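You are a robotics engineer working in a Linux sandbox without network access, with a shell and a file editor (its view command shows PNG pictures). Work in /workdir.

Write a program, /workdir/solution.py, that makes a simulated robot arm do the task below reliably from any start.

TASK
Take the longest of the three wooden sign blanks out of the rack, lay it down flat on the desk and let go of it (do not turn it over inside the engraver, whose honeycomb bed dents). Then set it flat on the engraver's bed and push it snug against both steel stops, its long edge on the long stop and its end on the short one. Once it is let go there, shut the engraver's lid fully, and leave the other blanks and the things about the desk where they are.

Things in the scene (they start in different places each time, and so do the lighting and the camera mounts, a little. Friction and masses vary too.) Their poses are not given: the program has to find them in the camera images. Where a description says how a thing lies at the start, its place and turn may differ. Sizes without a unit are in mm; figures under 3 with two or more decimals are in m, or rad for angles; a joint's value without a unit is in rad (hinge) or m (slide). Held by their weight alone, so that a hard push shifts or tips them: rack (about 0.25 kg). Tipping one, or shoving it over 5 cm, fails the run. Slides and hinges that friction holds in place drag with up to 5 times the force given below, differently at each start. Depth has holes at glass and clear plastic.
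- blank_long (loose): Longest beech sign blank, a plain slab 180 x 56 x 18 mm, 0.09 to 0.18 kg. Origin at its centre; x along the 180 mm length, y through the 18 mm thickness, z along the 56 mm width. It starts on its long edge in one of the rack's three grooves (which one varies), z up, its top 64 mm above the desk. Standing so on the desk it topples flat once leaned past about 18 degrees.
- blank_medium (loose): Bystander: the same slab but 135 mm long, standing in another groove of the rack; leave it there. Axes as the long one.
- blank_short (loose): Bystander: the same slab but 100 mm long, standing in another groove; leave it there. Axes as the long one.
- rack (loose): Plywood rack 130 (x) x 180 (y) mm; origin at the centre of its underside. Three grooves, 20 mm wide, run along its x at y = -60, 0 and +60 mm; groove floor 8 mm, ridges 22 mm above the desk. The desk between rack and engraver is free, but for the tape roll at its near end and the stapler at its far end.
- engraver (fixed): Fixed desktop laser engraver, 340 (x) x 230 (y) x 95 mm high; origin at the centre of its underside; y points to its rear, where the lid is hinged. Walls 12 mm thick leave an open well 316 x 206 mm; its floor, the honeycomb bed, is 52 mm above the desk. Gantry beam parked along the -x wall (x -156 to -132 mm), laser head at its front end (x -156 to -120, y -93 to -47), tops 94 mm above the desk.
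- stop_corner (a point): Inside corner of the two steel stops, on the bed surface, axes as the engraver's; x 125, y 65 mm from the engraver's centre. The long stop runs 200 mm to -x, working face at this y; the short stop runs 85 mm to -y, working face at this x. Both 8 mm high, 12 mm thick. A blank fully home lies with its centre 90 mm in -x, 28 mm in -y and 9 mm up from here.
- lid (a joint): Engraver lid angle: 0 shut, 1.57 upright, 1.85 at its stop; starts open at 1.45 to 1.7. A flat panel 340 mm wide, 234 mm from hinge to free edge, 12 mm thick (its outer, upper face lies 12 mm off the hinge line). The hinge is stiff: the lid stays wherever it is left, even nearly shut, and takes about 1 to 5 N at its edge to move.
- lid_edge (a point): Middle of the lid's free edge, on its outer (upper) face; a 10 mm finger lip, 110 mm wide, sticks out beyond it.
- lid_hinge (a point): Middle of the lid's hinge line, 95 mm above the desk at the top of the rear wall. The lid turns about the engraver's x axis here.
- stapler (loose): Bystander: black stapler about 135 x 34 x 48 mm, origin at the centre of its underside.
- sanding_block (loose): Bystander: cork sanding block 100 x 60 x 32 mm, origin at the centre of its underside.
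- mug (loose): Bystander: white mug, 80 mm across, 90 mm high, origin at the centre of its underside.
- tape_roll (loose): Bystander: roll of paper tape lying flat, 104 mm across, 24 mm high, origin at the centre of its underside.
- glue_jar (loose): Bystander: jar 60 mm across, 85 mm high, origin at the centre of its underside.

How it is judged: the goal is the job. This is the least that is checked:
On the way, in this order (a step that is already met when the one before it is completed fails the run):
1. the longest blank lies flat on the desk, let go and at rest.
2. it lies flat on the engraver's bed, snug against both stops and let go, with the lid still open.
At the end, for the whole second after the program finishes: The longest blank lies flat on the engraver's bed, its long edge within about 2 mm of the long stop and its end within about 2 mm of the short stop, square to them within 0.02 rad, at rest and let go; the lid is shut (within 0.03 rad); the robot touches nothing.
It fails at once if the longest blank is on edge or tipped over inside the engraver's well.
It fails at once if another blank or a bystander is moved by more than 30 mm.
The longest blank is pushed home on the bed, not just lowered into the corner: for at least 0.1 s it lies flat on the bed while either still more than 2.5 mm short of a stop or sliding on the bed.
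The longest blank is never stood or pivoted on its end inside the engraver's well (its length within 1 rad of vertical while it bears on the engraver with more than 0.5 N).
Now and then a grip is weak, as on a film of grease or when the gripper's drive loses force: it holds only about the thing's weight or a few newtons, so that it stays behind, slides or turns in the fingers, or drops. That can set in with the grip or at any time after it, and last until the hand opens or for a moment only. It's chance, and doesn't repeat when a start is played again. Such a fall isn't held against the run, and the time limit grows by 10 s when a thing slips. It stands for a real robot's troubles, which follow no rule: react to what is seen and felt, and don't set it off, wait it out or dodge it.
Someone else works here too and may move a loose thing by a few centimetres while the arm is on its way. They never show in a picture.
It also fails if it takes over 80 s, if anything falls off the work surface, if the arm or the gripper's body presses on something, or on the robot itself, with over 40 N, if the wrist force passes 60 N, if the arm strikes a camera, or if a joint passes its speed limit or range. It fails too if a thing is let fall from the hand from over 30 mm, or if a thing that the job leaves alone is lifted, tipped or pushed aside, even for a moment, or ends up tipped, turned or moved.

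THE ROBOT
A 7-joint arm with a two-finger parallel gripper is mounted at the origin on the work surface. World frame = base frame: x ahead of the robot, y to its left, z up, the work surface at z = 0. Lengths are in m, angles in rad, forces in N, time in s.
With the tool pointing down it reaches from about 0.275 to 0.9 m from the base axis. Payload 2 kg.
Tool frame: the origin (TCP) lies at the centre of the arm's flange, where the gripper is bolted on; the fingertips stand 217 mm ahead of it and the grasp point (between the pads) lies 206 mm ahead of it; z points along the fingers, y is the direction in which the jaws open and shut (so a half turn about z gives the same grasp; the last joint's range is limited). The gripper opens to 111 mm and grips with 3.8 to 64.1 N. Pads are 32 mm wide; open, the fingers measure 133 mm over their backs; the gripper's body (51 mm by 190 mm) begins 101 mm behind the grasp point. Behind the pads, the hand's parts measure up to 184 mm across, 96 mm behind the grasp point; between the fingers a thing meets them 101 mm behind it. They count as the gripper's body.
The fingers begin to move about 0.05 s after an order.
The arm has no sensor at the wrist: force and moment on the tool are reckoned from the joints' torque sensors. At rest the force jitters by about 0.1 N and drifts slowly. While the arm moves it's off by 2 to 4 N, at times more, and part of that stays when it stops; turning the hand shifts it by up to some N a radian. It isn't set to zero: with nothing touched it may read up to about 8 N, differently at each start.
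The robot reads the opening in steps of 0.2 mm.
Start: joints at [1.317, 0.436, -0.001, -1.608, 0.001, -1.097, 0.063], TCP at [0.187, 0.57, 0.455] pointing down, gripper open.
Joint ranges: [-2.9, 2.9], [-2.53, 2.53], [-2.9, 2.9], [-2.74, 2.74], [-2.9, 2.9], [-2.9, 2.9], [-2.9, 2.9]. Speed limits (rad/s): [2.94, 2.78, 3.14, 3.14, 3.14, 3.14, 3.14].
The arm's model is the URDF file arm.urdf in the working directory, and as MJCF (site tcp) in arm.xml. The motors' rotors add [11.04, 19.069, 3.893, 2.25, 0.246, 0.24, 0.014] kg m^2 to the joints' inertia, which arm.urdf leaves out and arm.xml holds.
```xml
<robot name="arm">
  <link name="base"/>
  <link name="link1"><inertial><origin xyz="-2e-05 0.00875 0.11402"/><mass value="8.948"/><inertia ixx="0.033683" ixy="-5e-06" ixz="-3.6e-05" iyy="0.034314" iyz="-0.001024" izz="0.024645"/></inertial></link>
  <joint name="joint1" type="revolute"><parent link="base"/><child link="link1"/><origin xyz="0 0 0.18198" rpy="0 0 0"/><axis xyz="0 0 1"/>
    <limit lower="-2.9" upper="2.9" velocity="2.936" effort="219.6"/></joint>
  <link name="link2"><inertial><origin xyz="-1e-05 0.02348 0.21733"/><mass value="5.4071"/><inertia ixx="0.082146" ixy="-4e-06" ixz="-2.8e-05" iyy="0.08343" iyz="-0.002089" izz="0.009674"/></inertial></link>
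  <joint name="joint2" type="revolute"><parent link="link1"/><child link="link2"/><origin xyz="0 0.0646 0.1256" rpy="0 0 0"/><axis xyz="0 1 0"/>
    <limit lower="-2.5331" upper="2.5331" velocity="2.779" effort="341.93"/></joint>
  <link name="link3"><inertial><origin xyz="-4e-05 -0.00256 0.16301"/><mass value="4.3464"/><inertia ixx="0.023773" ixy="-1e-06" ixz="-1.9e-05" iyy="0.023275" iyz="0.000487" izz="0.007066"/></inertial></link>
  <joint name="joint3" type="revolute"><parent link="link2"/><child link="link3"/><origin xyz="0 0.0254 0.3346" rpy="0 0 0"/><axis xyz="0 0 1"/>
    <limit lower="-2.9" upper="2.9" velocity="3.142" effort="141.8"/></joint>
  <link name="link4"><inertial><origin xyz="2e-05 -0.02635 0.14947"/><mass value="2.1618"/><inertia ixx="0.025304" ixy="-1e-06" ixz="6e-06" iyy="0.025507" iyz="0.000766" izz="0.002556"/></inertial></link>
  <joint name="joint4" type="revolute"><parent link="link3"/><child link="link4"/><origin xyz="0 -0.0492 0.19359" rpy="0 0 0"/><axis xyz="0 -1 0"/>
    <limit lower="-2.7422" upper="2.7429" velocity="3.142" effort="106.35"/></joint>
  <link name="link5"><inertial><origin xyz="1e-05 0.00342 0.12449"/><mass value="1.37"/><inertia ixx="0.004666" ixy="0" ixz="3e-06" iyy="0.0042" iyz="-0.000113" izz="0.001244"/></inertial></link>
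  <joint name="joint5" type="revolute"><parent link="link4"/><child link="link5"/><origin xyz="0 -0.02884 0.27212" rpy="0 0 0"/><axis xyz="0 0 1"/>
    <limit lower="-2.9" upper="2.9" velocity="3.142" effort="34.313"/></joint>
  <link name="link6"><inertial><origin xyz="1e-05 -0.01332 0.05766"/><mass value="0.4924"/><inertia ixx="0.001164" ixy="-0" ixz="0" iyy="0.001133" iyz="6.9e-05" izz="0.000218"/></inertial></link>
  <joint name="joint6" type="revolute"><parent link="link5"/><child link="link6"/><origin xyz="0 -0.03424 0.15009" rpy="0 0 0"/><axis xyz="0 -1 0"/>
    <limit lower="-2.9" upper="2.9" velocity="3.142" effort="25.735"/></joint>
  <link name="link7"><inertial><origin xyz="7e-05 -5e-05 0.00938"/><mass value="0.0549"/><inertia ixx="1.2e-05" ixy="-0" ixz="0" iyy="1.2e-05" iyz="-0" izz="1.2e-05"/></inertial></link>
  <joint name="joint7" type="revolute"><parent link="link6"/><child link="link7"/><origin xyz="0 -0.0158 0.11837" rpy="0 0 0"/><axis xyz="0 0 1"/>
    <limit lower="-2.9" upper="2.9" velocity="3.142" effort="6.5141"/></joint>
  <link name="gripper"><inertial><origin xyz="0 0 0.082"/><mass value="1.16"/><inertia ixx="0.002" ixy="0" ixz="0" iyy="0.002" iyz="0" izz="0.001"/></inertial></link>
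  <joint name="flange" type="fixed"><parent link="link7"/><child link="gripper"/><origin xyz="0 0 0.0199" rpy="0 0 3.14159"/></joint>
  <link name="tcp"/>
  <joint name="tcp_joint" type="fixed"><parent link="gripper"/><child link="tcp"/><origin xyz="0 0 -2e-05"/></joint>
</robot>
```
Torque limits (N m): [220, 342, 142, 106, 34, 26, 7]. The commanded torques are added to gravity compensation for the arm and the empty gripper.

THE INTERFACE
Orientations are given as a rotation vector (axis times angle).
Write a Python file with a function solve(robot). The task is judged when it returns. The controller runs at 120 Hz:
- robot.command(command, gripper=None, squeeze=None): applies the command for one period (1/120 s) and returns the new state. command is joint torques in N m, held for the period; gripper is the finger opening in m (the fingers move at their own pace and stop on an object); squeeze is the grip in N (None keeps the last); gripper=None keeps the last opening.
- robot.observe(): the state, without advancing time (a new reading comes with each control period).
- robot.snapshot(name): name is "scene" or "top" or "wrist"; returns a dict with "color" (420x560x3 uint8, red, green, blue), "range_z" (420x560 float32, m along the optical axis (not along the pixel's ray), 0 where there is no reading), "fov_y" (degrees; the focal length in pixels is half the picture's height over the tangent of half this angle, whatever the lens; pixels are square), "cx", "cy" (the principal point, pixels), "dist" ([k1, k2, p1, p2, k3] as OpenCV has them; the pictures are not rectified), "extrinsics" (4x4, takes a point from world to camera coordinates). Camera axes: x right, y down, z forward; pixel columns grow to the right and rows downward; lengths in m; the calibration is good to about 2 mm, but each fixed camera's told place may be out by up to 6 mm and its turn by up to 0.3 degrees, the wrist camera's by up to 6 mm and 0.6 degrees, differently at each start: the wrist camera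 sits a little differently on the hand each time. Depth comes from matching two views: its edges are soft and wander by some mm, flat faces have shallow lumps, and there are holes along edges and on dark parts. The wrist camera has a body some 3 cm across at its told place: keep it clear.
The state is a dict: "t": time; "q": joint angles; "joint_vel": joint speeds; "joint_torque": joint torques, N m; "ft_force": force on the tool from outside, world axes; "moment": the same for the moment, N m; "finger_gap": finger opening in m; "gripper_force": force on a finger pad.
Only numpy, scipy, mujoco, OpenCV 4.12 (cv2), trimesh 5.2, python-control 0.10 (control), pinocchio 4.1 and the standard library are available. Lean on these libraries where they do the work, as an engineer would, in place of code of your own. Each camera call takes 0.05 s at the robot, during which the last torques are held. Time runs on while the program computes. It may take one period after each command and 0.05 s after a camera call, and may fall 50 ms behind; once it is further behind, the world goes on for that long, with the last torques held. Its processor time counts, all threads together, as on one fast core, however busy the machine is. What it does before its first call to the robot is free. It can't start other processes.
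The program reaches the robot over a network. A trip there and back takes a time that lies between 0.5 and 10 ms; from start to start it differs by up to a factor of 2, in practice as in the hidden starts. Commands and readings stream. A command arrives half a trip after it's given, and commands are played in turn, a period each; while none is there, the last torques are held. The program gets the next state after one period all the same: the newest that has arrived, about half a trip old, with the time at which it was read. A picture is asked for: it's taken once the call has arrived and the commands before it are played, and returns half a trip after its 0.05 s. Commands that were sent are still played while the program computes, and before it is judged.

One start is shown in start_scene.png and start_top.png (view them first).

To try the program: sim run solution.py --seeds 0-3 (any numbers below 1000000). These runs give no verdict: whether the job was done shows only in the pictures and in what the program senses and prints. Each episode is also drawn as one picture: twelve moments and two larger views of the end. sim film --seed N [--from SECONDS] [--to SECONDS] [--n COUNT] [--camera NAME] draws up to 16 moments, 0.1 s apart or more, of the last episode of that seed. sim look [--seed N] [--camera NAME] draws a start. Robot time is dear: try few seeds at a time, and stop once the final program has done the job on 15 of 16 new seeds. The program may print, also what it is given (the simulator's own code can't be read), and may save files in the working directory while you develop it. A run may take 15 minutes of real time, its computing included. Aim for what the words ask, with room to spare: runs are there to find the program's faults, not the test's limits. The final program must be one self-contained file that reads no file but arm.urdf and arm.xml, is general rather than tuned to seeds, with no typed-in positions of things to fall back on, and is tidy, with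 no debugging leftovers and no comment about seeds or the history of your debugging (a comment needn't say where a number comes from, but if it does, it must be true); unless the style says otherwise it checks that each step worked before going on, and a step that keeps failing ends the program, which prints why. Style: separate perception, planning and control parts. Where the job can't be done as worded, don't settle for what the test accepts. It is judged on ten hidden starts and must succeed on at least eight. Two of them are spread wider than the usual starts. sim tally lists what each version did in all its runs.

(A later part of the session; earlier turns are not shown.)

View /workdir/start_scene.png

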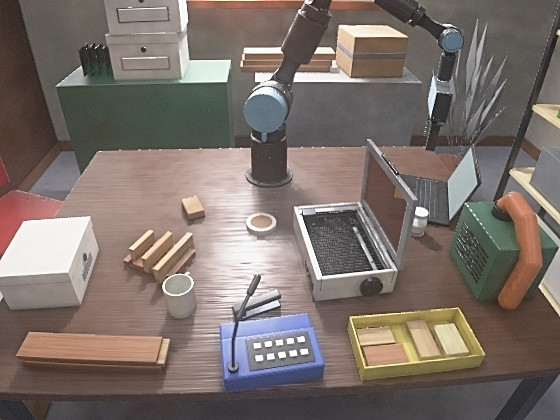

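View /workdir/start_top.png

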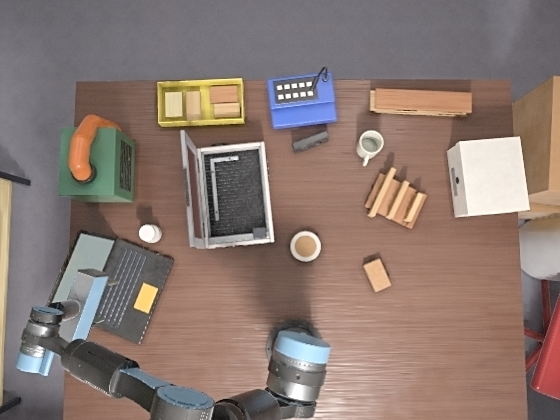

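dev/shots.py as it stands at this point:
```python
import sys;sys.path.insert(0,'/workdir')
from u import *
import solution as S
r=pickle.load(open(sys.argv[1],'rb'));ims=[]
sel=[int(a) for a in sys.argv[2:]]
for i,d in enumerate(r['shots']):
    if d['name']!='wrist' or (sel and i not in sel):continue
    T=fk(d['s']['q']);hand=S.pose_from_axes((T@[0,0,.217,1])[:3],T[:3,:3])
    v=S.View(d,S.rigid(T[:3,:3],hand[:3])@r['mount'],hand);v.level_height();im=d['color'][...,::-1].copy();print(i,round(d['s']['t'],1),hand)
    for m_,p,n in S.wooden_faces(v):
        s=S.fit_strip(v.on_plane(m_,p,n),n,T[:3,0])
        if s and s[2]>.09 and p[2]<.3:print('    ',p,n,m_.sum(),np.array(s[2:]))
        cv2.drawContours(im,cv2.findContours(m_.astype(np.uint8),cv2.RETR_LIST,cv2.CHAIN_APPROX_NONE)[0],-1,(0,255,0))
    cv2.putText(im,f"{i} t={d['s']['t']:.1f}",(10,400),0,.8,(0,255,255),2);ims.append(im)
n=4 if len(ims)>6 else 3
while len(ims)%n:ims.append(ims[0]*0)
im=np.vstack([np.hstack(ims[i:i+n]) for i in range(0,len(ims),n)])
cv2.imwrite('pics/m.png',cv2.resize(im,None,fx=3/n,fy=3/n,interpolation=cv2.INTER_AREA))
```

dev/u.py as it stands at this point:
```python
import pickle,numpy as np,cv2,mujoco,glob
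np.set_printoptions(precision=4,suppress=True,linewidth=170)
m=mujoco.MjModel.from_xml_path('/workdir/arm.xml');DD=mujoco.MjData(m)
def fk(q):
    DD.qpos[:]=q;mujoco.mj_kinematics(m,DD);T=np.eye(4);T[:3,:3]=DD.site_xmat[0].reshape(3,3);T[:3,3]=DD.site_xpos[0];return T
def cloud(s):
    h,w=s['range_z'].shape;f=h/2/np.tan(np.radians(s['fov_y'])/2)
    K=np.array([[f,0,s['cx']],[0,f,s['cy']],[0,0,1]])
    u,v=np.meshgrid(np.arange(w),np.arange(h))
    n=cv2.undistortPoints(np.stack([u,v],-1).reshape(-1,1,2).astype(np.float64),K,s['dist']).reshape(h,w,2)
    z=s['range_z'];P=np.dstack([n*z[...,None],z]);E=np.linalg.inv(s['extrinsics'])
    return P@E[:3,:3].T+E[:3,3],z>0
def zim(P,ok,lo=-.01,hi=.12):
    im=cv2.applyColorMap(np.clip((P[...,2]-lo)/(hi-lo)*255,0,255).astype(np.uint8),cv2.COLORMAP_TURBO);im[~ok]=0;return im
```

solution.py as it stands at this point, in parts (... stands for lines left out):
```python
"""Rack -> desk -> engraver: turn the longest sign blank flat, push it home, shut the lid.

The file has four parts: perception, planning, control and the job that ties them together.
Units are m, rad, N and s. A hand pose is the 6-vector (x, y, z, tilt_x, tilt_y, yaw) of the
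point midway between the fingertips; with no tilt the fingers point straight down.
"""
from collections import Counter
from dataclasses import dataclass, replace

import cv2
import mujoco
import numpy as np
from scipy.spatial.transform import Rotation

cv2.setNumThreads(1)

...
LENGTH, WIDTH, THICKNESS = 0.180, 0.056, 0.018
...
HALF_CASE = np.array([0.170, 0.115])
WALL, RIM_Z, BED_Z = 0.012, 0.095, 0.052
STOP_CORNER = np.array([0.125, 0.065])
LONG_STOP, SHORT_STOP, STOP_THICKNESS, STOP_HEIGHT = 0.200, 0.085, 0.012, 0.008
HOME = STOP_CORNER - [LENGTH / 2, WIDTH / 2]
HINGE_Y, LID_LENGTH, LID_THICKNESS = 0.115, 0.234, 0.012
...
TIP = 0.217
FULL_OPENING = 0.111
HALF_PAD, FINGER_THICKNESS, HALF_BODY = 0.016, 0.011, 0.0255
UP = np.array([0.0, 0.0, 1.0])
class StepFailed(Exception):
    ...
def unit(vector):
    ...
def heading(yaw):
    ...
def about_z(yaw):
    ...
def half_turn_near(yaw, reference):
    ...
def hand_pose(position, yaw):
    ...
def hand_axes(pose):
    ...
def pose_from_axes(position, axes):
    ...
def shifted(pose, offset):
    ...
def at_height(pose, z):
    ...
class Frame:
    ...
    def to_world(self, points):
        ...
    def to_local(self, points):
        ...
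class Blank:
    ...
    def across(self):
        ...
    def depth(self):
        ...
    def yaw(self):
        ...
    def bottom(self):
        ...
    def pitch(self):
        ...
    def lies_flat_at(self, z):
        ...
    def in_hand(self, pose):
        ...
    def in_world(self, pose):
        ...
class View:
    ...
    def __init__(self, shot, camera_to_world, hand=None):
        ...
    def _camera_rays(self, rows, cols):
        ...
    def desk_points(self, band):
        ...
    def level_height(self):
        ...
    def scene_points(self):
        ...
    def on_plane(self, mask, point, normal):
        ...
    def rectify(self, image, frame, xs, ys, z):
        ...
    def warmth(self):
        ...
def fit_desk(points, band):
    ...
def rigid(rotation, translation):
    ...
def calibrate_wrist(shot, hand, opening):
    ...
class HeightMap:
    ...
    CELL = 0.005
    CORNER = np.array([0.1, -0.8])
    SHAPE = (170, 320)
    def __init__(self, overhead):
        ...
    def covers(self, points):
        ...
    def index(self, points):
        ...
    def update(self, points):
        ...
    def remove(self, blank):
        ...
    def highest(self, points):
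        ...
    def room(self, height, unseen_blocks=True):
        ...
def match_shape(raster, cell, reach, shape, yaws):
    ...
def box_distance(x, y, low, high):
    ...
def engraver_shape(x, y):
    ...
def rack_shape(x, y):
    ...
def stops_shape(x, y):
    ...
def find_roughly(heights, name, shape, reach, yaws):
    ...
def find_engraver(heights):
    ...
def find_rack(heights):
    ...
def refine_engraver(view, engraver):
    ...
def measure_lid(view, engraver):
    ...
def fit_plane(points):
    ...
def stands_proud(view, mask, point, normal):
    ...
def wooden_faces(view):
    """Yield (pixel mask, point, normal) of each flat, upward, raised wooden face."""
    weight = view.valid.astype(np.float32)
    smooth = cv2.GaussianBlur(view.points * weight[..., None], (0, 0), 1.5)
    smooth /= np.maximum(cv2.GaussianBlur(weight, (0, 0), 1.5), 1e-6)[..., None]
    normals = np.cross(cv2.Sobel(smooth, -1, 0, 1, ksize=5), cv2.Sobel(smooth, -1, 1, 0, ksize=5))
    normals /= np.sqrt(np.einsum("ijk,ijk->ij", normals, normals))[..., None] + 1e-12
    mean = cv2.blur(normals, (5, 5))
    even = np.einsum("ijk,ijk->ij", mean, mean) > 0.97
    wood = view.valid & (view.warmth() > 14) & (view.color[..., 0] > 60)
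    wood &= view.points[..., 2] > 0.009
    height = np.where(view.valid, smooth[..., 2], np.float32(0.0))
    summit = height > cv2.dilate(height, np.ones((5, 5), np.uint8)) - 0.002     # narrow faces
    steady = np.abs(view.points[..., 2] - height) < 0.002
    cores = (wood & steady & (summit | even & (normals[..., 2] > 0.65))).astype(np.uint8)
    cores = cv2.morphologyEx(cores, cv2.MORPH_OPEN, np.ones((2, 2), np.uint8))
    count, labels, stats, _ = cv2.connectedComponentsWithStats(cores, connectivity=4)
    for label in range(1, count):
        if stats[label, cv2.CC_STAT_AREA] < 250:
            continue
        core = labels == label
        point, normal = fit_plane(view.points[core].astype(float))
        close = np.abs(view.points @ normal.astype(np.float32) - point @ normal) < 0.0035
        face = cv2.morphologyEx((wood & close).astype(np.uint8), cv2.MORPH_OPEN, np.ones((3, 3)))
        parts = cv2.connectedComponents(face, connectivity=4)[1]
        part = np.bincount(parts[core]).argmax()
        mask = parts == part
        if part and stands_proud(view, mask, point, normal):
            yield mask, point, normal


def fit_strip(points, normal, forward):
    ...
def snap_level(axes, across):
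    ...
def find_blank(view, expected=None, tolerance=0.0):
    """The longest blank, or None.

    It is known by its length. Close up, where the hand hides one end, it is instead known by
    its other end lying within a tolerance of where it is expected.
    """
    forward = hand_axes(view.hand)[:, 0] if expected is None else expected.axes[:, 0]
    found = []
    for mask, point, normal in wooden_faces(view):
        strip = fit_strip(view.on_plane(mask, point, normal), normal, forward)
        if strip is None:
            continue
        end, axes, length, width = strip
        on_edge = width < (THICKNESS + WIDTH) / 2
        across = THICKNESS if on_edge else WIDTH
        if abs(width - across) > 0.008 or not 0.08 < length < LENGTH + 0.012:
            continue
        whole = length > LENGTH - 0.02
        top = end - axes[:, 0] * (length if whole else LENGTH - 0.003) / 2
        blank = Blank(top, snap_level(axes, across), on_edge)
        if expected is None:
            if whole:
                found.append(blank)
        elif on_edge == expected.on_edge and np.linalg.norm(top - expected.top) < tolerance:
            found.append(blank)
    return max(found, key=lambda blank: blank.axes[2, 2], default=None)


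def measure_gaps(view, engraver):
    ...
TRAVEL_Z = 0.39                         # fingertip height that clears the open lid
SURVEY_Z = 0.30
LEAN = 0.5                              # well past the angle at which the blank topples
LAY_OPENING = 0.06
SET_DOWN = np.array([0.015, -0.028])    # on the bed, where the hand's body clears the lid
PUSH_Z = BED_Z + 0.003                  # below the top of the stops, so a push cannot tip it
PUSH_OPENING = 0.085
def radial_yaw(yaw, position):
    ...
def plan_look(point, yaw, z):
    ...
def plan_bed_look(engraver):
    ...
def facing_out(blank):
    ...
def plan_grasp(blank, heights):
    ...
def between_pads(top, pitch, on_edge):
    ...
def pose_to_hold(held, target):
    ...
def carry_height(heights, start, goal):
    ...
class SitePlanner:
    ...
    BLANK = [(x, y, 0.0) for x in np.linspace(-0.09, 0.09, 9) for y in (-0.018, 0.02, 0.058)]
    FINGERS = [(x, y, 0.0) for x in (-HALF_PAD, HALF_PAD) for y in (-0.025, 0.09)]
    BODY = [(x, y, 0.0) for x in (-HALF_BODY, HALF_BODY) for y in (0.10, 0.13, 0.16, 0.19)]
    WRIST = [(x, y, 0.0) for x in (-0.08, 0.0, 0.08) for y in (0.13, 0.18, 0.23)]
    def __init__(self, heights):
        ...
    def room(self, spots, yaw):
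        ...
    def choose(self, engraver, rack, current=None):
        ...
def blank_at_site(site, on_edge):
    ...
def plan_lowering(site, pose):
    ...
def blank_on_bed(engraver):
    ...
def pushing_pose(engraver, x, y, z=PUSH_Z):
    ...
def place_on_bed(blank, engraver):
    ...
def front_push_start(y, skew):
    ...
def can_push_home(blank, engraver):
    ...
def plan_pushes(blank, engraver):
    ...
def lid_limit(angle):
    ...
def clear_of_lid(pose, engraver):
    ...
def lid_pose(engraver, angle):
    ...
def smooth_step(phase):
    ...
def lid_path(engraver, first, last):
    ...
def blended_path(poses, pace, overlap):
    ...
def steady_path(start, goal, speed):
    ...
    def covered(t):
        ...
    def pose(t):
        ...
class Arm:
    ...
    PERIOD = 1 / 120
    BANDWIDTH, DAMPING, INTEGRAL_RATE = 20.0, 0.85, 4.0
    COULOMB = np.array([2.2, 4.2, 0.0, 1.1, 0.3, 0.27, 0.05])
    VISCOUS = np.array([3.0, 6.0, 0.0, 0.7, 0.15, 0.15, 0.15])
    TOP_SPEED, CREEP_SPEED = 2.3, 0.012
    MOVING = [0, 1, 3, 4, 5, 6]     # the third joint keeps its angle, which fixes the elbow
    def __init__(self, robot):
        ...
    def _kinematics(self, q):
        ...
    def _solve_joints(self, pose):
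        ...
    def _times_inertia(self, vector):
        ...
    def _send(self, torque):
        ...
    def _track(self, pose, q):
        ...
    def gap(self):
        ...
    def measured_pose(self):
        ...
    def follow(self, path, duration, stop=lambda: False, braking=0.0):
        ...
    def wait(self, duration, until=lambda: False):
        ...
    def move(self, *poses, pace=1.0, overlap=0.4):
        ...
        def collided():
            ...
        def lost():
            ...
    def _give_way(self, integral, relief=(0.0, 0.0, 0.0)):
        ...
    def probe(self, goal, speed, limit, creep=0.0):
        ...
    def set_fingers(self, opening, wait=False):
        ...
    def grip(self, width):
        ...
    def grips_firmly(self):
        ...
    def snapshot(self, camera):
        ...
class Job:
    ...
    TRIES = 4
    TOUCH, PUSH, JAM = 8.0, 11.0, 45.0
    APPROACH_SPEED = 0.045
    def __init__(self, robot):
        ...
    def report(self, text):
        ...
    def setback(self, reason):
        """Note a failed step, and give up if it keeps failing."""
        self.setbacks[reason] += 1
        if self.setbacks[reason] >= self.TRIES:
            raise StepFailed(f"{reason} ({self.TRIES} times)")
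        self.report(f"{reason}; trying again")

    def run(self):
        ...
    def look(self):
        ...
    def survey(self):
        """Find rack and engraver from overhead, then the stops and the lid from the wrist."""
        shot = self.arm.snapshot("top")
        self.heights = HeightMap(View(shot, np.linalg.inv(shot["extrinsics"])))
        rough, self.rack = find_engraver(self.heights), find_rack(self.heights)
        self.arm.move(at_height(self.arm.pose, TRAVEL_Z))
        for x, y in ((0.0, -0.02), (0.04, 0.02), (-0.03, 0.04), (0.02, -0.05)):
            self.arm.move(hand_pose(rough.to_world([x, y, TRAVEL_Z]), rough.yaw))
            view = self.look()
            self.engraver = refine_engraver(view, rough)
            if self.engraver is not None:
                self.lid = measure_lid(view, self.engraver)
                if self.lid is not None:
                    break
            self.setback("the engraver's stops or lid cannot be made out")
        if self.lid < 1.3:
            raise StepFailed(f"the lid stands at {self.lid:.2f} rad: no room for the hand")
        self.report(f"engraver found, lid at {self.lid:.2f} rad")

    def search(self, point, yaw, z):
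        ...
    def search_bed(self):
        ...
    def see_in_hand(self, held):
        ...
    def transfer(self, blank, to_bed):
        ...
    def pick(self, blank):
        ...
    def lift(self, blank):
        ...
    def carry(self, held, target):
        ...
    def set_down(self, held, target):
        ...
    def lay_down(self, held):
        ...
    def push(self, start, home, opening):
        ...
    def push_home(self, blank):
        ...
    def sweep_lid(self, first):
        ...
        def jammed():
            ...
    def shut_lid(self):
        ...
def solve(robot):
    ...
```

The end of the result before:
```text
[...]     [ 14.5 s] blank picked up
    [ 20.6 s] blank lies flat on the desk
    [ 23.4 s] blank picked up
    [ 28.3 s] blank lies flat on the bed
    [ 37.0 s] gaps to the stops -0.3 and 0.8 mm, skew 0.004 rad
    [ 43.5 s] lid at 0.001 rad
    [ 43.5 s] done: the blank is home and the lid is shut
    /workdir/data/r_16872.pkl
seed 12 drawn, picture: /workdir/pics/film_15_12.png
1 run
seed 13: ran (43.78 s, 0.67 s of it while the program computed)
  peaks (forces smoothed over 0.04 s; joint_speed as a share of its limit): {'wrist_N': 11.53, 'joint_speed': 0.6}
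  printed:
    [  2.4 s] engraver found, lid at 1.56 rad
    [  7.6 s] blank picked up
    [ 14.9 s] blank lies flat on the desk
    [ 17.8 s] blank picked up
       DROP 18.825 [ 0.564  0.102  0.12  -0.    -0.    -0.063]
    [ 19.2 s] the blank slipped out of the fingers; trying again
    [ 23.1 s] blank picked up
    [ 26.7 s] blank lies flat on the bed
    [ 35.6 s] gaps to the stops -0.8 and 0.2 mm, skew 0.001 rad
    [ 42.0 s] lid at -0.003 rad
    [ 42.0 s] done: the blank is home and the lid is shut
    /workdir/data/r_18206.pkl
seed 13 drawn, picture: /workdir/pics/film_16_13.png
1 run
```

```bash
cd /workdir; python dev/shots.py data/r_15835.pkl 4 5 6 | grep "^[0-9]"; cp pics/m.png pics/a.png; python dev/shots.py data/r_18206.pkl 9 10 11 ; python -c "
import cv2,numpy as np
cv2.imwrite('pics/m.png',np.vstack([cv2.imread('pics/a.png'),cv2.imread('pics/m.png')]))"
```

View /workdir/pics/m.png

```text
4 7.5 [ 0.53   -0.3234  0.1223  0.     -0.     -0.1558]
5 9.4 [ 0.518  -0.1478  0.2599  0.0005 -0.0011  0.5174]
6 10.5 [ 0.5088 -0.0782  0.0335  0.0001  0.0016  0.4598]
9 20.0 [ 0.5287  0.1841  0.2598  0.0006 -0.0006 -0.0634]
     [0.5625 0.1841 0.0694] [-0.0013  0.0047  1.    ] 10134 [0.1746 0.0524]
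10 20.9 [ 0.5588  0.1853  0.0855  0.0001 -0.0008 -0.0811]
     [0.5817 0.1828 0.0695] [-0.0001 -0.0015  1.    ] 25445 [0.14   0.0538]
11 23.1 [ 0.5581  0.1849  0.1198 -0.0002 -0.0002 -0.0814]
     [0.5906 0.1824 0.135 ] [-0.0039 -0.0008  1.    ] 31531 [0.1238 0.0539]
```

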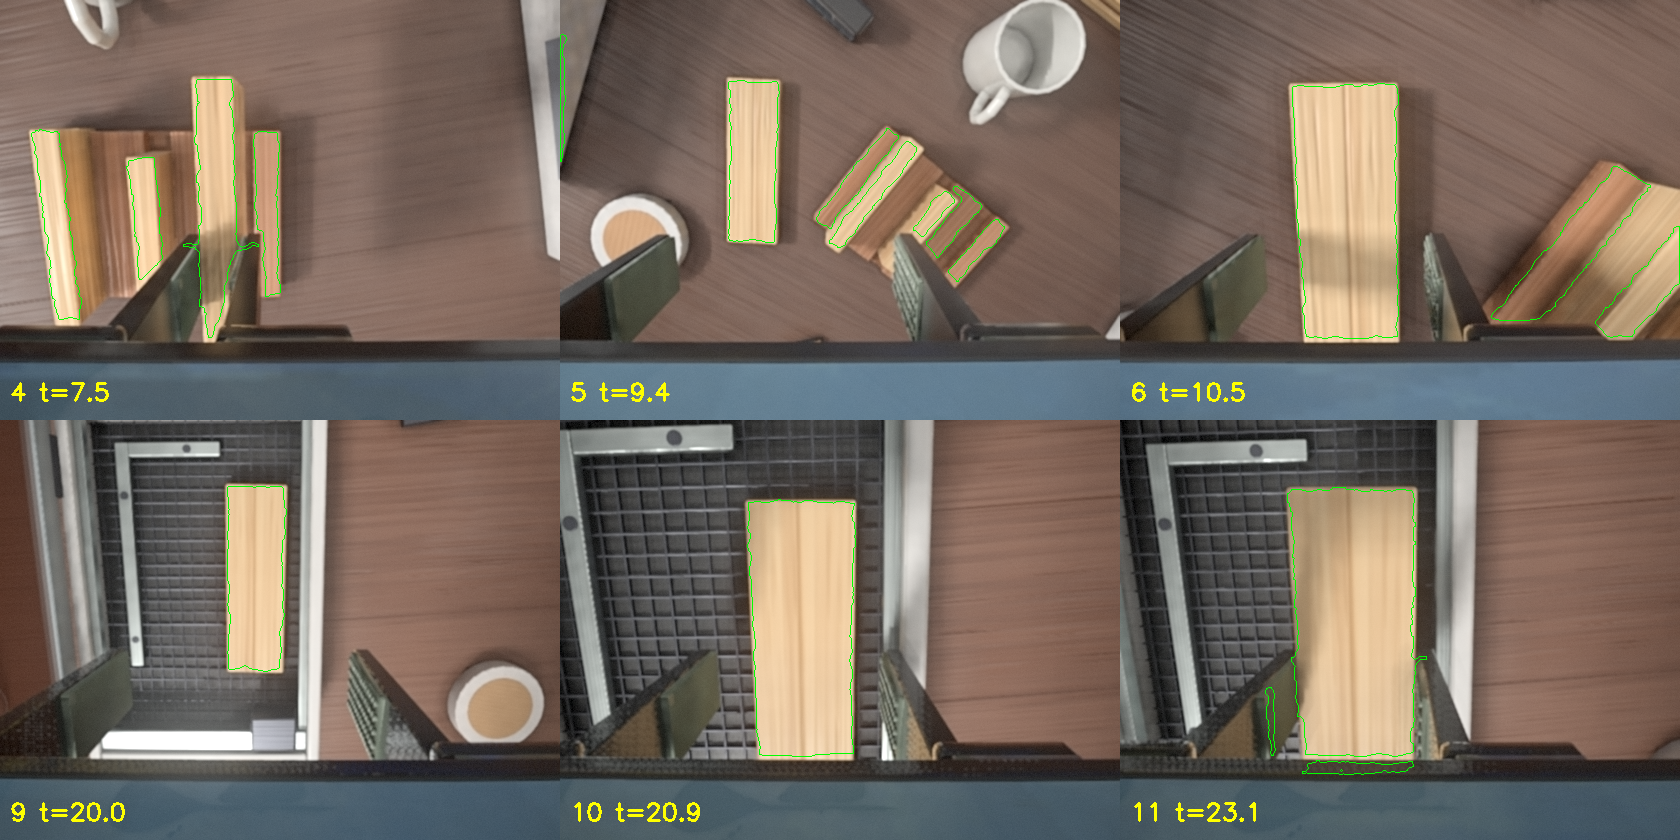

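```bash
cd /workdir; python - <<'E'
s=open('solution.py').read()
def rep(a,b):
    global s
    assert s.count(a)==1,a
    s=s.replace(a,b)
rep('''        close = np.abs(view.points @''','''        if normal[2] < 0.6 or unit(view.eye - point) @ normal < 0.3:
            continue
        close = np.abs(view.points @''')
rep('''        if expected is None:
            if whole:
                found.append(blank)
        elif on_edge == expected.on_edge and np.linalg.norm(top - expected.top) < tolerance:
            found.append(blank)
''','''        known = whole if expected is None else (
            on_edge == expected.on_edge and np.linalg.norm(top - expected.top) < tolerance)
        if known and blank.bottom > -0.007:
            found.append(blank)
''')
rep("for x, y in ((0.0, -0.02), (0.04, 0.02), (-0.03, 0.04), (0.02, -0.05)):","for x, y in cycle([(0.0, -0.02), (0.04, 0.02), (-0.03, 0.04), (0.02, -0.05)]):")
rep("from dataclasses import dataclass, replace\n","from dataclasses import dataclass, replace\nfrom itertools import cycle\n")
rep('"""Note a failed step, and give up if it keeps failing."""','"""Note a failed step, and give up if it keeps failing. Returns None, a step\'s failure."""')
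open('solution.py','w').write(s)
E
cat > dev/nb.py <<'E'
import sys;sys.path.insert(0,'/workdir')
from u import *
import solution as S,os
for f in sorted(glob.glob('data/r_*'),key=os.path.getmtime):
    r=pickle.load(open(f,'rb'));D=r['shots'];res=[];seen=[]
    for i,d in enumerate(D[2:],2):
        T=fk(d['s']['q']);hand=S.pose_from_axes((T@[0,0,.217,1])[:3],T[:3,:3])
        v=S.View(d,S.rigid(T[:3,:3],hand[:3])@r['mount'],hand);v.level_height()
        seen.append(int(S.find_blank(v) is not None))
        if i in(3,4):
            o=[]
            for m_,p,n in S.wooden_faces(v):
                s=S.fit_strip(v.on_plane(m_,p,n),n,T[:3,0])
                if s and abs(p[2]-.064)<.003:o.append((s[0],s[1][:,1]))
            res.append(o)
    print(f,seen,[(round(float((a[0]-b[0])@a[1]*1e3),1),round(float(np.linalg.norm(a[0]-b[0])*1e3),1)) for a in res[0] for b in res[1] if np.linalg.norm(a[0]-b[0])<.02])
E
python dev/nb.py; awk 'length>100' solution.py; python -m pyflakes solution.py 2>&1 | head; sed -n '/^# Planning/,/^# The job/p' solution.py
```

```text
data/r_4354.pkl [1, 0, 0, 0, 1, 0, 0, 0, 1, 1, 0] [(-0.2, 0.7), (0.5, 0.6)]
data/r_4355.pkl [1, 0, 0, 0, 1, 0, 0, 0, 1, 1, 1, 1, 0] [(-0.4, 1.1), (0.2, 0.6)]
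data/r_7482.pkl [1, 0, 0, 0, 1, 0, 0, 0, 1, 1, 0] [(-0.6, 0.8), (0.4, 0.4)]
data/r_7488.pkl [1, 0, 0, 0, 1, 0, 0, 0, 1, 1, 0] [(0.8, 1.2), (-1.0, 1.0)]
data/r_7486.pkl [1, 0, 0, 0, 1, 0, 0, 0, 1, 1, 0] [(-0.0, 0.4), (0.4, 0.4)]
data/r_7483.pkl [1, 0, 0, 0, 1, 0, 0, 0, 1, 1, 0] [(-0.2, 0.2), (0.6, 0.7)]
data/r_9667.pkl [1, 0, 0, 0, 1, 0, 0, 0, 1, 1, 0] [(0.1, 0.6), (0.3, 0.4)]
data/r_9683.pkl [1, 0, 1, 0, 0, 0, 1, 0, 0, 0, 1, 1, 0] [(-0.2, 1.3), (-0.2, 2.2), (0.3, 3.8)]
data/r_14589.pkl [1, 0, 1, 0, 0, 0, 1, 0, 0, 0, 1, 1, 0] [(-1.3, 12.6), (0.1, 1.4), (-0.4, 2.7)]
data/r_15835.pkl [1, 0, 0, 1, 0, 0, 0, 1, 1, 0] [(-0.7, 1.3), (-0.1, 0.9)]
data/r_16872.pkl [1, 0, 0, 0, 1, 0, 0, 0, 1, 0, 0, 0, 1, 1, 0] [(0.1, 0.3), (-0.3, 0.6)]
data/r_18206.pkl [1, 0, 0, 0, 1, 0, 0, 1, 0, 0, 0, 1, 1, 0] [(0.6, 1.2), (-0.2, 0.3)]
        torque = (self._times_inertia(acceleration + 2 * self.DAMPING * self.BANDWIDTH * speed_error)
# Planning
# ======================================================================================

TRAVEL_Z = 0.39                         # fingertip height that clears the open lid
SURVEY_Z = 0.30
LEAN = 0.5                              # well past the angle at which the blank topples
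LAY_OPENING = 0.06
SET_DOWN = np.array([0.015, -0.028])    # on the bed, where the hand's body clears the lid
PUSH_Z = BED_Z + 0.003                  # below the top of the stops, so a push cannot tip it
PUSH_OPENING = 0.085


def radial_yaw(yaw, position):
    """Of the two hand yaws that give the same grasp, the one nearer the wrist's mid-range."""
    return half_turn_near(yaw, np.arctan2(position[1], position[0]))


def plan_look(point, yaw, z):
    """Hand pose from which a point is seen in the part of the picture that the fingers leave."""
    yaw = radial_yaw(yaw, point)
    return at_height(hand_pose(point - 0.3 * (z - 0.14) * heading(yaw), yaw), z)


def plan_bed_look(engraver):
    return hand_pose(engraver.to_world([*SET_DOWN, 0.20]), engraver.yaw)


def facing_out(blank):
    """The same blank with its length axis pointing away from the robot."""
    flip = abs(radial_yaw(blank.yaw, blank.top) - blank.yaw) % (2 * np.pi) > 1.0
    return replace(blank, axes=blank.axes * [-1, -1, 1]) if flip else blank


def plan_grasp(blank, heights):
    """Hand pose and opening for a pinch across the upper face, as near its middle as fits."""
    along, side, normal = blank.axes.T
    depth = 0.021 if blank.on_edge else 0.015
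    options = []
    for offset in (0.0, 0.02, -0.02, 0.04, -0.04):
        for slack in (0.026, 0.012):
            tips = blank.top + offset * along - depth * normal
            opening = blank.across + slack
            fingers = np.array([tips + a * along + sign * (opening / 2 + b) * side
                                for a in np.linspace(-HALF_PAD, HALF_PAD, 7)
                                for b in (0.006, FINGER_THICKNESS) for sign in (-1, 1)])
            blocked = heights.highest(fingers) > blank.top[2] + 0.003
            options.append((blocked, len(options), tips, opening))
    _, _, tips, opening = min(options)
    return pose_from_axes(tips, blank.axes * [1, -1, -1]), opening


def between_pads(top, pitch, on_edge):
    """A blank in the hand's frame; the pads leave it free only to slide and to pitch."""
    along, side = np.array([np.cos(pitch), 0.0, np.sin(pitch)]), np.array([0.0, -1.0, 0.0])
    return Blank(top * [1, 0, 1], np.column_stack([along, side, np.cross(along, side)]), on_edge)


def pose_to_hold(held, target):
    """Hand pose that brings a held blank to a target, making up for a moderate pitch."""
    held = between_pads(held.top, np.clip(held.pitch, -0.25, 0.25), held.on_edge)
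    axes = target.axes @ held.axes.T
    return pose_from_axes(target.top - axes @ held.top, axes)


def carry_height(heights, start, goal):
    """Height for the blank's underside on a straight way between two points."""
    ring = np.array([r * heading(a) for r in np.arange(0.0, 0.106, 0.007)
                     for a in np.linspace(0, 2 * np.pi, 48)])
    way = np.linspace(start, goal, 12)[:, None, :] + ring
    return min(heights.highest(way), RIM_Z) + 0.022     # only the lid is higher; it is passed by


class SitePlanner:
    """Chooses where to lay the blank down.

    A site is a frame whose x axis is the edge that the blank pivots on; it is laid towards +y.
    """

    BLANK = [(x, y, 0.0) for x in np.linspace(-0.09, 0.09, 9) for y in (-0.018, 0.02, 0.058)]
    FINGERS = [(x, y, 0.0) for x in (-HALF_PAD, HALF_PAD) for y in (-0.025, 0.09)]
    BODY = [(x, y, 0.0) for x in (-HALF_BODY, HALF_BODY) for y in (0.10, 0.13, 0.16, 0.19)]
    WRIST = [(x, y, 0.0) for x in (-0.08, 0.0, 0.08) for y in (0.13, 0.18, 0.23)]

    def __init__(self, heights):
        self.needs = ((np.array(self.BLANK + self.FINGERS), heights.room(0.010)),
                      (np.array(self.BODY), heights.room(0.055)),
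                      (np.array(self.WRIST), heights.room(0.12, unseen_blocks=False)))
        self.index = heights.index

    def room(self, spots, yaw):
        """Least distance from the blank and the leaning hand to anything in their way."""
        return np.min([free[self.index(spots[..., None, :] + shape @ about_z(yaw).T)].min(axis=-1)
                       for shape, free in self.needs], axis=0)

    def choose(self, engraver, rack, current=None):
        """The roomiest site between rack and engraver, unless the current one still has room."""
        if current is not None and self.room(current.origin, current.yaw) > 0.018:
            return current
        front = engraver.to_world([0.0, -HALF_CASE[1], 0.0])
        middle = (front + rack.origin + 0.09 * unit(front - rack.origin)) / 2
        steps = np.arange(-0.14, 0.141, 0.01)
        spots = middle + np.array([(x, y, 0.0) for x in steps for y in steps])
        best = (-np.inf, 0.0, None)
        for yaw in engraver.yaw + np.arange(0, 2 * np.pi, np.pi / 12):
            if heading(yaw + np.pi / 2) @ unit(middle) < -0.35:
                continue    # leaning towards the base would put the wrist at its singularity
            room = self.room(spots, yaw)
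            merit = (np.minimum(room, 0.045) - 0.05 * np.linalg.norm(spots - middle, axis=1)
                     - 0.008 * abs(half_turn_near(yaw - engraver.yaw, 0.0)))
            pick = merit.argmax()
            if merit[pick] > best[0]:
                best = (merit[pick], room[pick], Frame(spots[pick], yaw))
        if best[1] < 0.005:
            raise StepFailed("there is no room on the desk to lay the blank down")
        return best[2]


def blank_at_site(site, on_edge):
    """The blank touching the desk at the site: leaning if it is held on edge, else flat."""
    axes = about_z(radial_yaw(site.yaw, site.origin))
    if not on_edge:
        return Blank(site.to_world([0.0, WIDTH / 2, THICKNESS]), axes, False)
    lean = Rotation.from_rotvec(-LEAN * heading(site.yaw))
    top = site.origin + lean.apply(WIDTH * UP - THICKNESS / 2 * heading(site.yaw + np.pi / 2))
    return Blank(top, lean.as_matrix() @ axes, True)


def plan_lowering(site, pose):
    """Hand poses that let the leaning blank down along the lower pad and then slip out."""
    axes = hand_axes(pose)
    downhill = -np.sign(axes[2, 1]) * axes[:, 1]
    x = site.to_local(pose[:3])[0]
    z = 0.003 + FINGER_THICKNESS * abs(axes[2, 1]) + HALF_PAD * abs(axes[2, 0])
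    return [np.r_[site.to_world([x, y, z]) - LAY_OPENING / 2 * downhill, pose[3:]]
            for y in (WIDTH - 0.008, WIDTH + 0.012)]


def blank_on_bed(engraver):
    return Blank(engraver.to_world([*SET_DOWN, BED_Z + THICKNESS]), about_z(engraver.yaw), False)


def pushing_pose(engraver, x, y, z=PUSH_Z):
    """Hand pose with the gripper's body parallel to the lid and the camera away from it."""
    return hand_pose(engraver.to_world([x, y, z]), engraver.yaw - np.pi / 2)


def place_on_bed(blank, engraver):
    """(x, y, skew) of the blank in the engraver's frame."""
    x, y, _ = engraver.to_local(blank.top)
    return x, y, half_turn_near(blank.yaw - engraver.yaw, 0.0)


def front_push_start(y, skew):
    return y - WIDTH / 2 - HALF_PAD - 0.07 * abs(skew) - 0.005


def can_push_home(blank, engraver):
    """Whether it lies on the bed inside the stops, with room for the fingers behind it."""
    x, y, skew = place_on_bed(blank, engraver)
    return (blank.lies_flat_at(BED_Z) and abs(skew) < 0.3
            and -0.012 < x < HOME[0] + 0.003 and y < HOME[1] + 0.003
            and front_push_start(y, skew) - HALF_PAD > WALL - HALF_CASE[1] + 0.002)


def plan_pushes(blank, engraver):
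    """(start, end, opening) of the stroke to the long stop and of the one along it.

    The first uses two spread fingers, which square the blank. The second drifts slightly
    towards the long stop to keep the blank against it.
    """
    x, y, skew = place_on_bed(blank, engraver)
    reach = LENGTH / 2 + FINGER_THICKNESS
    return [(pushing_pose(engraver, x, front_push_start(y, skew)),
             pushing_pose(engraver, x, HOME[1] - WIDTH / 2 - HALF_PAD), PUSH_OPENING),
            (pushing_pose(engraver, x - reach - 0.008, HOME[1] - 0.001),
             pushing_pose(engraver, HOME[0] - reach, HOME[1] + 0.001), 0.0)]


def lid_limit(angle):
    """Rearmost y in the engraver at which a grasping hand's body clears the open lid."""
    return HINGE_Y - LID_LENGTH * max(np.cos(angle), 0.0) - 0.10


def clear_of_lid(pose, engraver):
    """The pose, moved towards the engraver's front if the hand would be too near the lid."""
    excess = max(engraver.to_local(pose[:3])[1] - SET_DOWN[1], 0.0)
    return shifted(pose, -excess * heading(engraver.yaw + np.pi / 2))


def lid_pose(engraver, angle):
    """Hand pose with the front edge of the fingertips on the lid's outer face."""
    radius = LID_LENGTH - 0.018
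    y = HINGE_Y - radius * np.cos(angle) + LID_THICKNESS * np.sin(angle)
    z = RIM_Z + radius * np.sin(angle) + LID_THICKNESS * np.cos(angle)
    return pushing_pose(engraver, 0.0, y + HALF_PAD, z)


def smooth_step(phase):
    phase = np.clip(phase, 0.0, 1.0)
    return phase ** 3 * (10 - 15 * phase + 6 * phase ** 2)


def lid_path(engraver, first, last):
    """(pose as a function of time, duration) of the arc between two angles of the lid."""
    duration = 0.8 + 1.6 * first
    return (lambda t: lid_pose(engraver, first + (last - first) * smooth_step(t / duration)),
            duration)


def blended_path(poses, pace, overlap):
    """(pose as a function of time, duration) of minimum-jerk legs that overlap at the corners."""
    legs = np.diff(poses, axis=0)
    distance = np.linalg.norm(legs[:, :3], axis=1)
    turn = np.hypot(2.0 * np.linalg.norm(legs[:, 3:5], axis=1), legs[:, 5])
    spans = np.max([1.875 * distance / 0.7, np.sqrt(5.77 * distance / 2.5), 1.875 * turn / 2.0,
                    np.sqrt(5.77 * turn / 8.0), np.full(len(legs), 0.1)], axis=0) / pace
    starts = np.r_[0.0, np.cumsum(spans[:-1] - overlap * np.minimum(spans[:-1], spans[1:]))]
    return (lambda t: poses[0] + smooth_step((t - starts) / spans) @ legs), starts[-1] + spans[-1]


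def steady_path(start, goal, speed):
    """(pose as a function of time, duration) of a straight move at a steady, low speed."""
    ramp = 0.1
    duration = max(np.linalg.norm((goal - start)[:3]) / speed, ramp)

    def covered(t):
        rising = np.clip(t, 0.0, ramp)
        return rising ** 2 / (2 * ramp) + max(t - ramp, 0.0)

    def pose(t):
        return start + (goal - start) * (covered(t) - covered(t - duration)) / duration

    return pose, duration + ramp


# ======================================================================================
# Control
# ======================================================================================

class Arm:
    """Computed-torque tracking of hand poses, guarded moves and the gripper."""

    PERIOD = 1 / 120
    BANDWIDTH, DAMPING, INTEGRAL_RATE = 20.0, 0.85, 4.0
    COULOMB = np.array([2.2, 4.2, 0.0, 1.1, 0.3, 0.27, 0.05])
    VISCOUS = np.array([3.0, 6.0, 0.0, 0.7, 0.15, 0.15, 0.15])
    TOP_SPEED, CREEP_SPEED = 2.3, 0.012
    MOVING = [0, 1, 3, 4, 5, 6]     # the third joint keeps its angle, which fixes the elbow

    def __init__(self, robot):
        self.model = mujoco.MjModel.from_xml_path("arm.xml")
        self.model.opt.gravity[:] = 0.0
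        self.data = mujoco.MjData(self.model)
        self.robot = robot
        self.state = robot.observe()
        self.q = np.array(self.state["q"])
        self.speed = np.zeros(7)
        self.integral = np.zeros(7)
        self.force = np.array(self.state["ft_force"])
        self.pose = self.measured_pose()
        self.opening, self.squeeze = FULL_OPENING, 10.0
        self.held_width, self.lost_at = None, None

    def _kinematics(self, q):
        self.data.qpos[:] = q
        mujoco.mj_kinematics(self.model, self.data)
        axes = self.data.site_xmat[0].reshape(3, 3).copy()
        return self.data.site_xpos[0] + TIP * axes[:, 2], axes

    def _solve_joints(self, pose):
        q, goal_axes, jacobian = self.q.copy(), hand_axes(pose), np.zeros((6, 7))
        for _ in range(2):
            tip, axes = self._kinematics(q)
            mujoco.mj_comPos(self.model, self.data)
            mujoco.mj_jac(self.model, self.data, jacobian[:3], jacobian[3:], tip,
                          self.model.site_bodyid[0])
            error = np.r_[pose[:3] - tip, Rotation.from_matrix(goal_axes @ axes.T).as_rotvec()]
            q[self.MOVING] += np.linalg.solve(jacobian[:, self.MOVING], error)
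        if np.any(np.abs(q) > self.model.jnt_range[:, 1] - 0.05):
            raise StepFailed("the move would take a joint past its range")
        return q

    def _times_inertia(self, vector):
        product = np.zeros(7)
        mujoco.mj_mulM(self.model, self.data, product, vector)
        return product

    def _send(self, torque):
        self.state = self.robot.command(torque, gripper=self.opening, squeeze=self.squeeze)
        self.force += 0.5 * (self.state["ft_force"] - self.force)
        if self.held_width and self.lost_at is None and self.gap < self.held_width - 0.005:
            self.lost_at = self.pose.copy()

    def _track(self, pose, q):
        speed = (q - self.q) / self.PERIOD
        acceleration = np.clip((speed - self.speed) / self.PERIOD, -15.0, 15.0)
        error = self.q - self.speed * self.PERIOD - self.state["q"]
        speed_error = self.speed - self.state["joint_vel"]
        self.data.qpos[:], self.data.qvel[:] = q, speed
        mujoco.mj_forward(self.model, self.data)
        spring = self._times_inertia(self.BANDWIDTH ** 2 * error)
        self.integral += self.INTEGRAL_RATE * self.PERIOD * spring
        torque = (self._times_inertia(acceleration + 2 * self.DAMPING * self.BANDWIDTH * speed_error)
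                  + spring + self.integral + self.data.qfrc_bias
                  + self.COULOMB * np.tanh(speed / 0.01) + self.VISCOUS * speed)
        self.q, self.speed, self.pose = q, speed, pose
        self._send(torque)

    @property
    def gap(self):
        return self.state["finger_gap"]

    def measured_pose(self):
        return pose_from_axes(*self._kinematics(self.state["q"]))

    def follow(self, path, duration, stop=lambda: False, braking=0.0):
        """Track a path, slowing where a joint would be too fast; True if stop() cut it short."""
        t, rate, stopping = 0.0, 1.0, False
        while t < duration and rate > 0.0:
            pose = path(min(t + rate * self.PERIOD, duration))
            q = self._solve_joints(pose)
            excess = np.abs(q - self.q).max() / (self.TOP_SPEED * self.PERIOD)
            if excess > 1.0:
                rate /= 1.02 * excess
                if rate < 0.05 and not stopping:
                    raise StepFailed("the move leads into a singularity of the arm")
                continue
            t += rate * self.PERIOD
            self._track(pose, q)
            stopping = stopping or stop()
            change = -self.PERIOD / max(braking, 1e-6) if stopping else 0.02
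            rate = min(rate + change, 1.0)
        return stopping

    def wait(self, duration, until=lambda: False):
        pose = self.pose
        return self.follow(lambda t: pose, duration, until)

    def move(self, *poses, pace=1.0, overlap=0.4):
        """Move through poses; brakes if what is held is lost, and gives up on a collision."""
        carrying = self.held_width is not None and self.lost_at is None
        limit = np.linalg.norm(self.force) + 25.0

        def collided():
            return np.linalg.norm(self.force) > limit

        def lost():
            return carrying and self.lost_at is not None

        stopped = self.follow(*blended_path(np.array([self.pose, *poses]), pace, overlap),
                              stop=lambda: lost() or collided(), braking=0.15)
        if stopped and not lost():
            self._give_way(self.integral)
            raise StepFailed("the hand ran into something")

    def _give_way(self, integral, relief=(0.0, 0.0, 0.0)):
        """Take the force off a contact by moving the reference to where the hand is."""
        contact = np.r_[self.measured_pose()[:3], self.pose[3:]]
        self.integral = integral
        self.follow(*blended_path(np.array([self.pose, shifted(contact, relief)]), 1.0, 0.0))
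        return contact

    def probe(self, goal, speed, limit, creep=0.0):
        """Move straight until the force against the motion has grown by a limit.

        The last stretch, of length creep, is taken slowly. Returns the hand's pose at the
        contact, with the force taken off again, or None if the goal is reached without one.
        """
        direction = unit((goal - self.pose)[:3])
        free_force, free_integral = self.force.copy(), self.integral.copy()
        stages = [(goal, self.CREEP_SPEED if creep else speed)]
        if 0.0 < creep < (goal - self.pose)[:3] @ direction:
            stages.insert(0, (shifted(goal, -creep * direction), speed))
        if not any(self.follow(*steady_path(self.pose, end, pace),
                               stop=lambda: (free_force - self.force) @ direction > limit)
                   for end, pace in stages):
            return None
        return self._give_way(free_integral, -0.0005 * direction)

    def set_fingers(self, opening, wait=False):
        self.opening, self.squeeze, self.held_width = opening, 10.0, None
        if wait:
            self.wait(0.8, until=lambda: abs(self.gap - opening) < 0.0015)

    def grip(self, width):
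        """Close gently, then firmly; True if something of that width is held firmly."""
        self.set_fingers(0.0)
        self.wait(0.6, until=lambda: self.gap < width + 0.001)
        self.wait(0.08)
        self.squeeze = 40.0
        self.wait(0.25)
        self.held_width, self.lost_at = width, None
        return abs(self.gap - width) < 0.003 and self.grips_firmly()

    def grips_firmly(self):
        return self.lost_at is None and self.state["gripper_force"] > 0.4 * self.squeeze

    def snapshot(self, camera):
        """Come to rest on a steady torque, which is held while the picture is worked on."""
        self.wait(0.12)
        self.wait(0.3, until=lambda: np.abs(self.state["joint_vel"]).max() < 0.015)
        self._send(self.integral)
        shot = self.robot.snapshot(camera)
        self.state = self.robot.observe()
        return shot


# ======================================================================================
# The job
```

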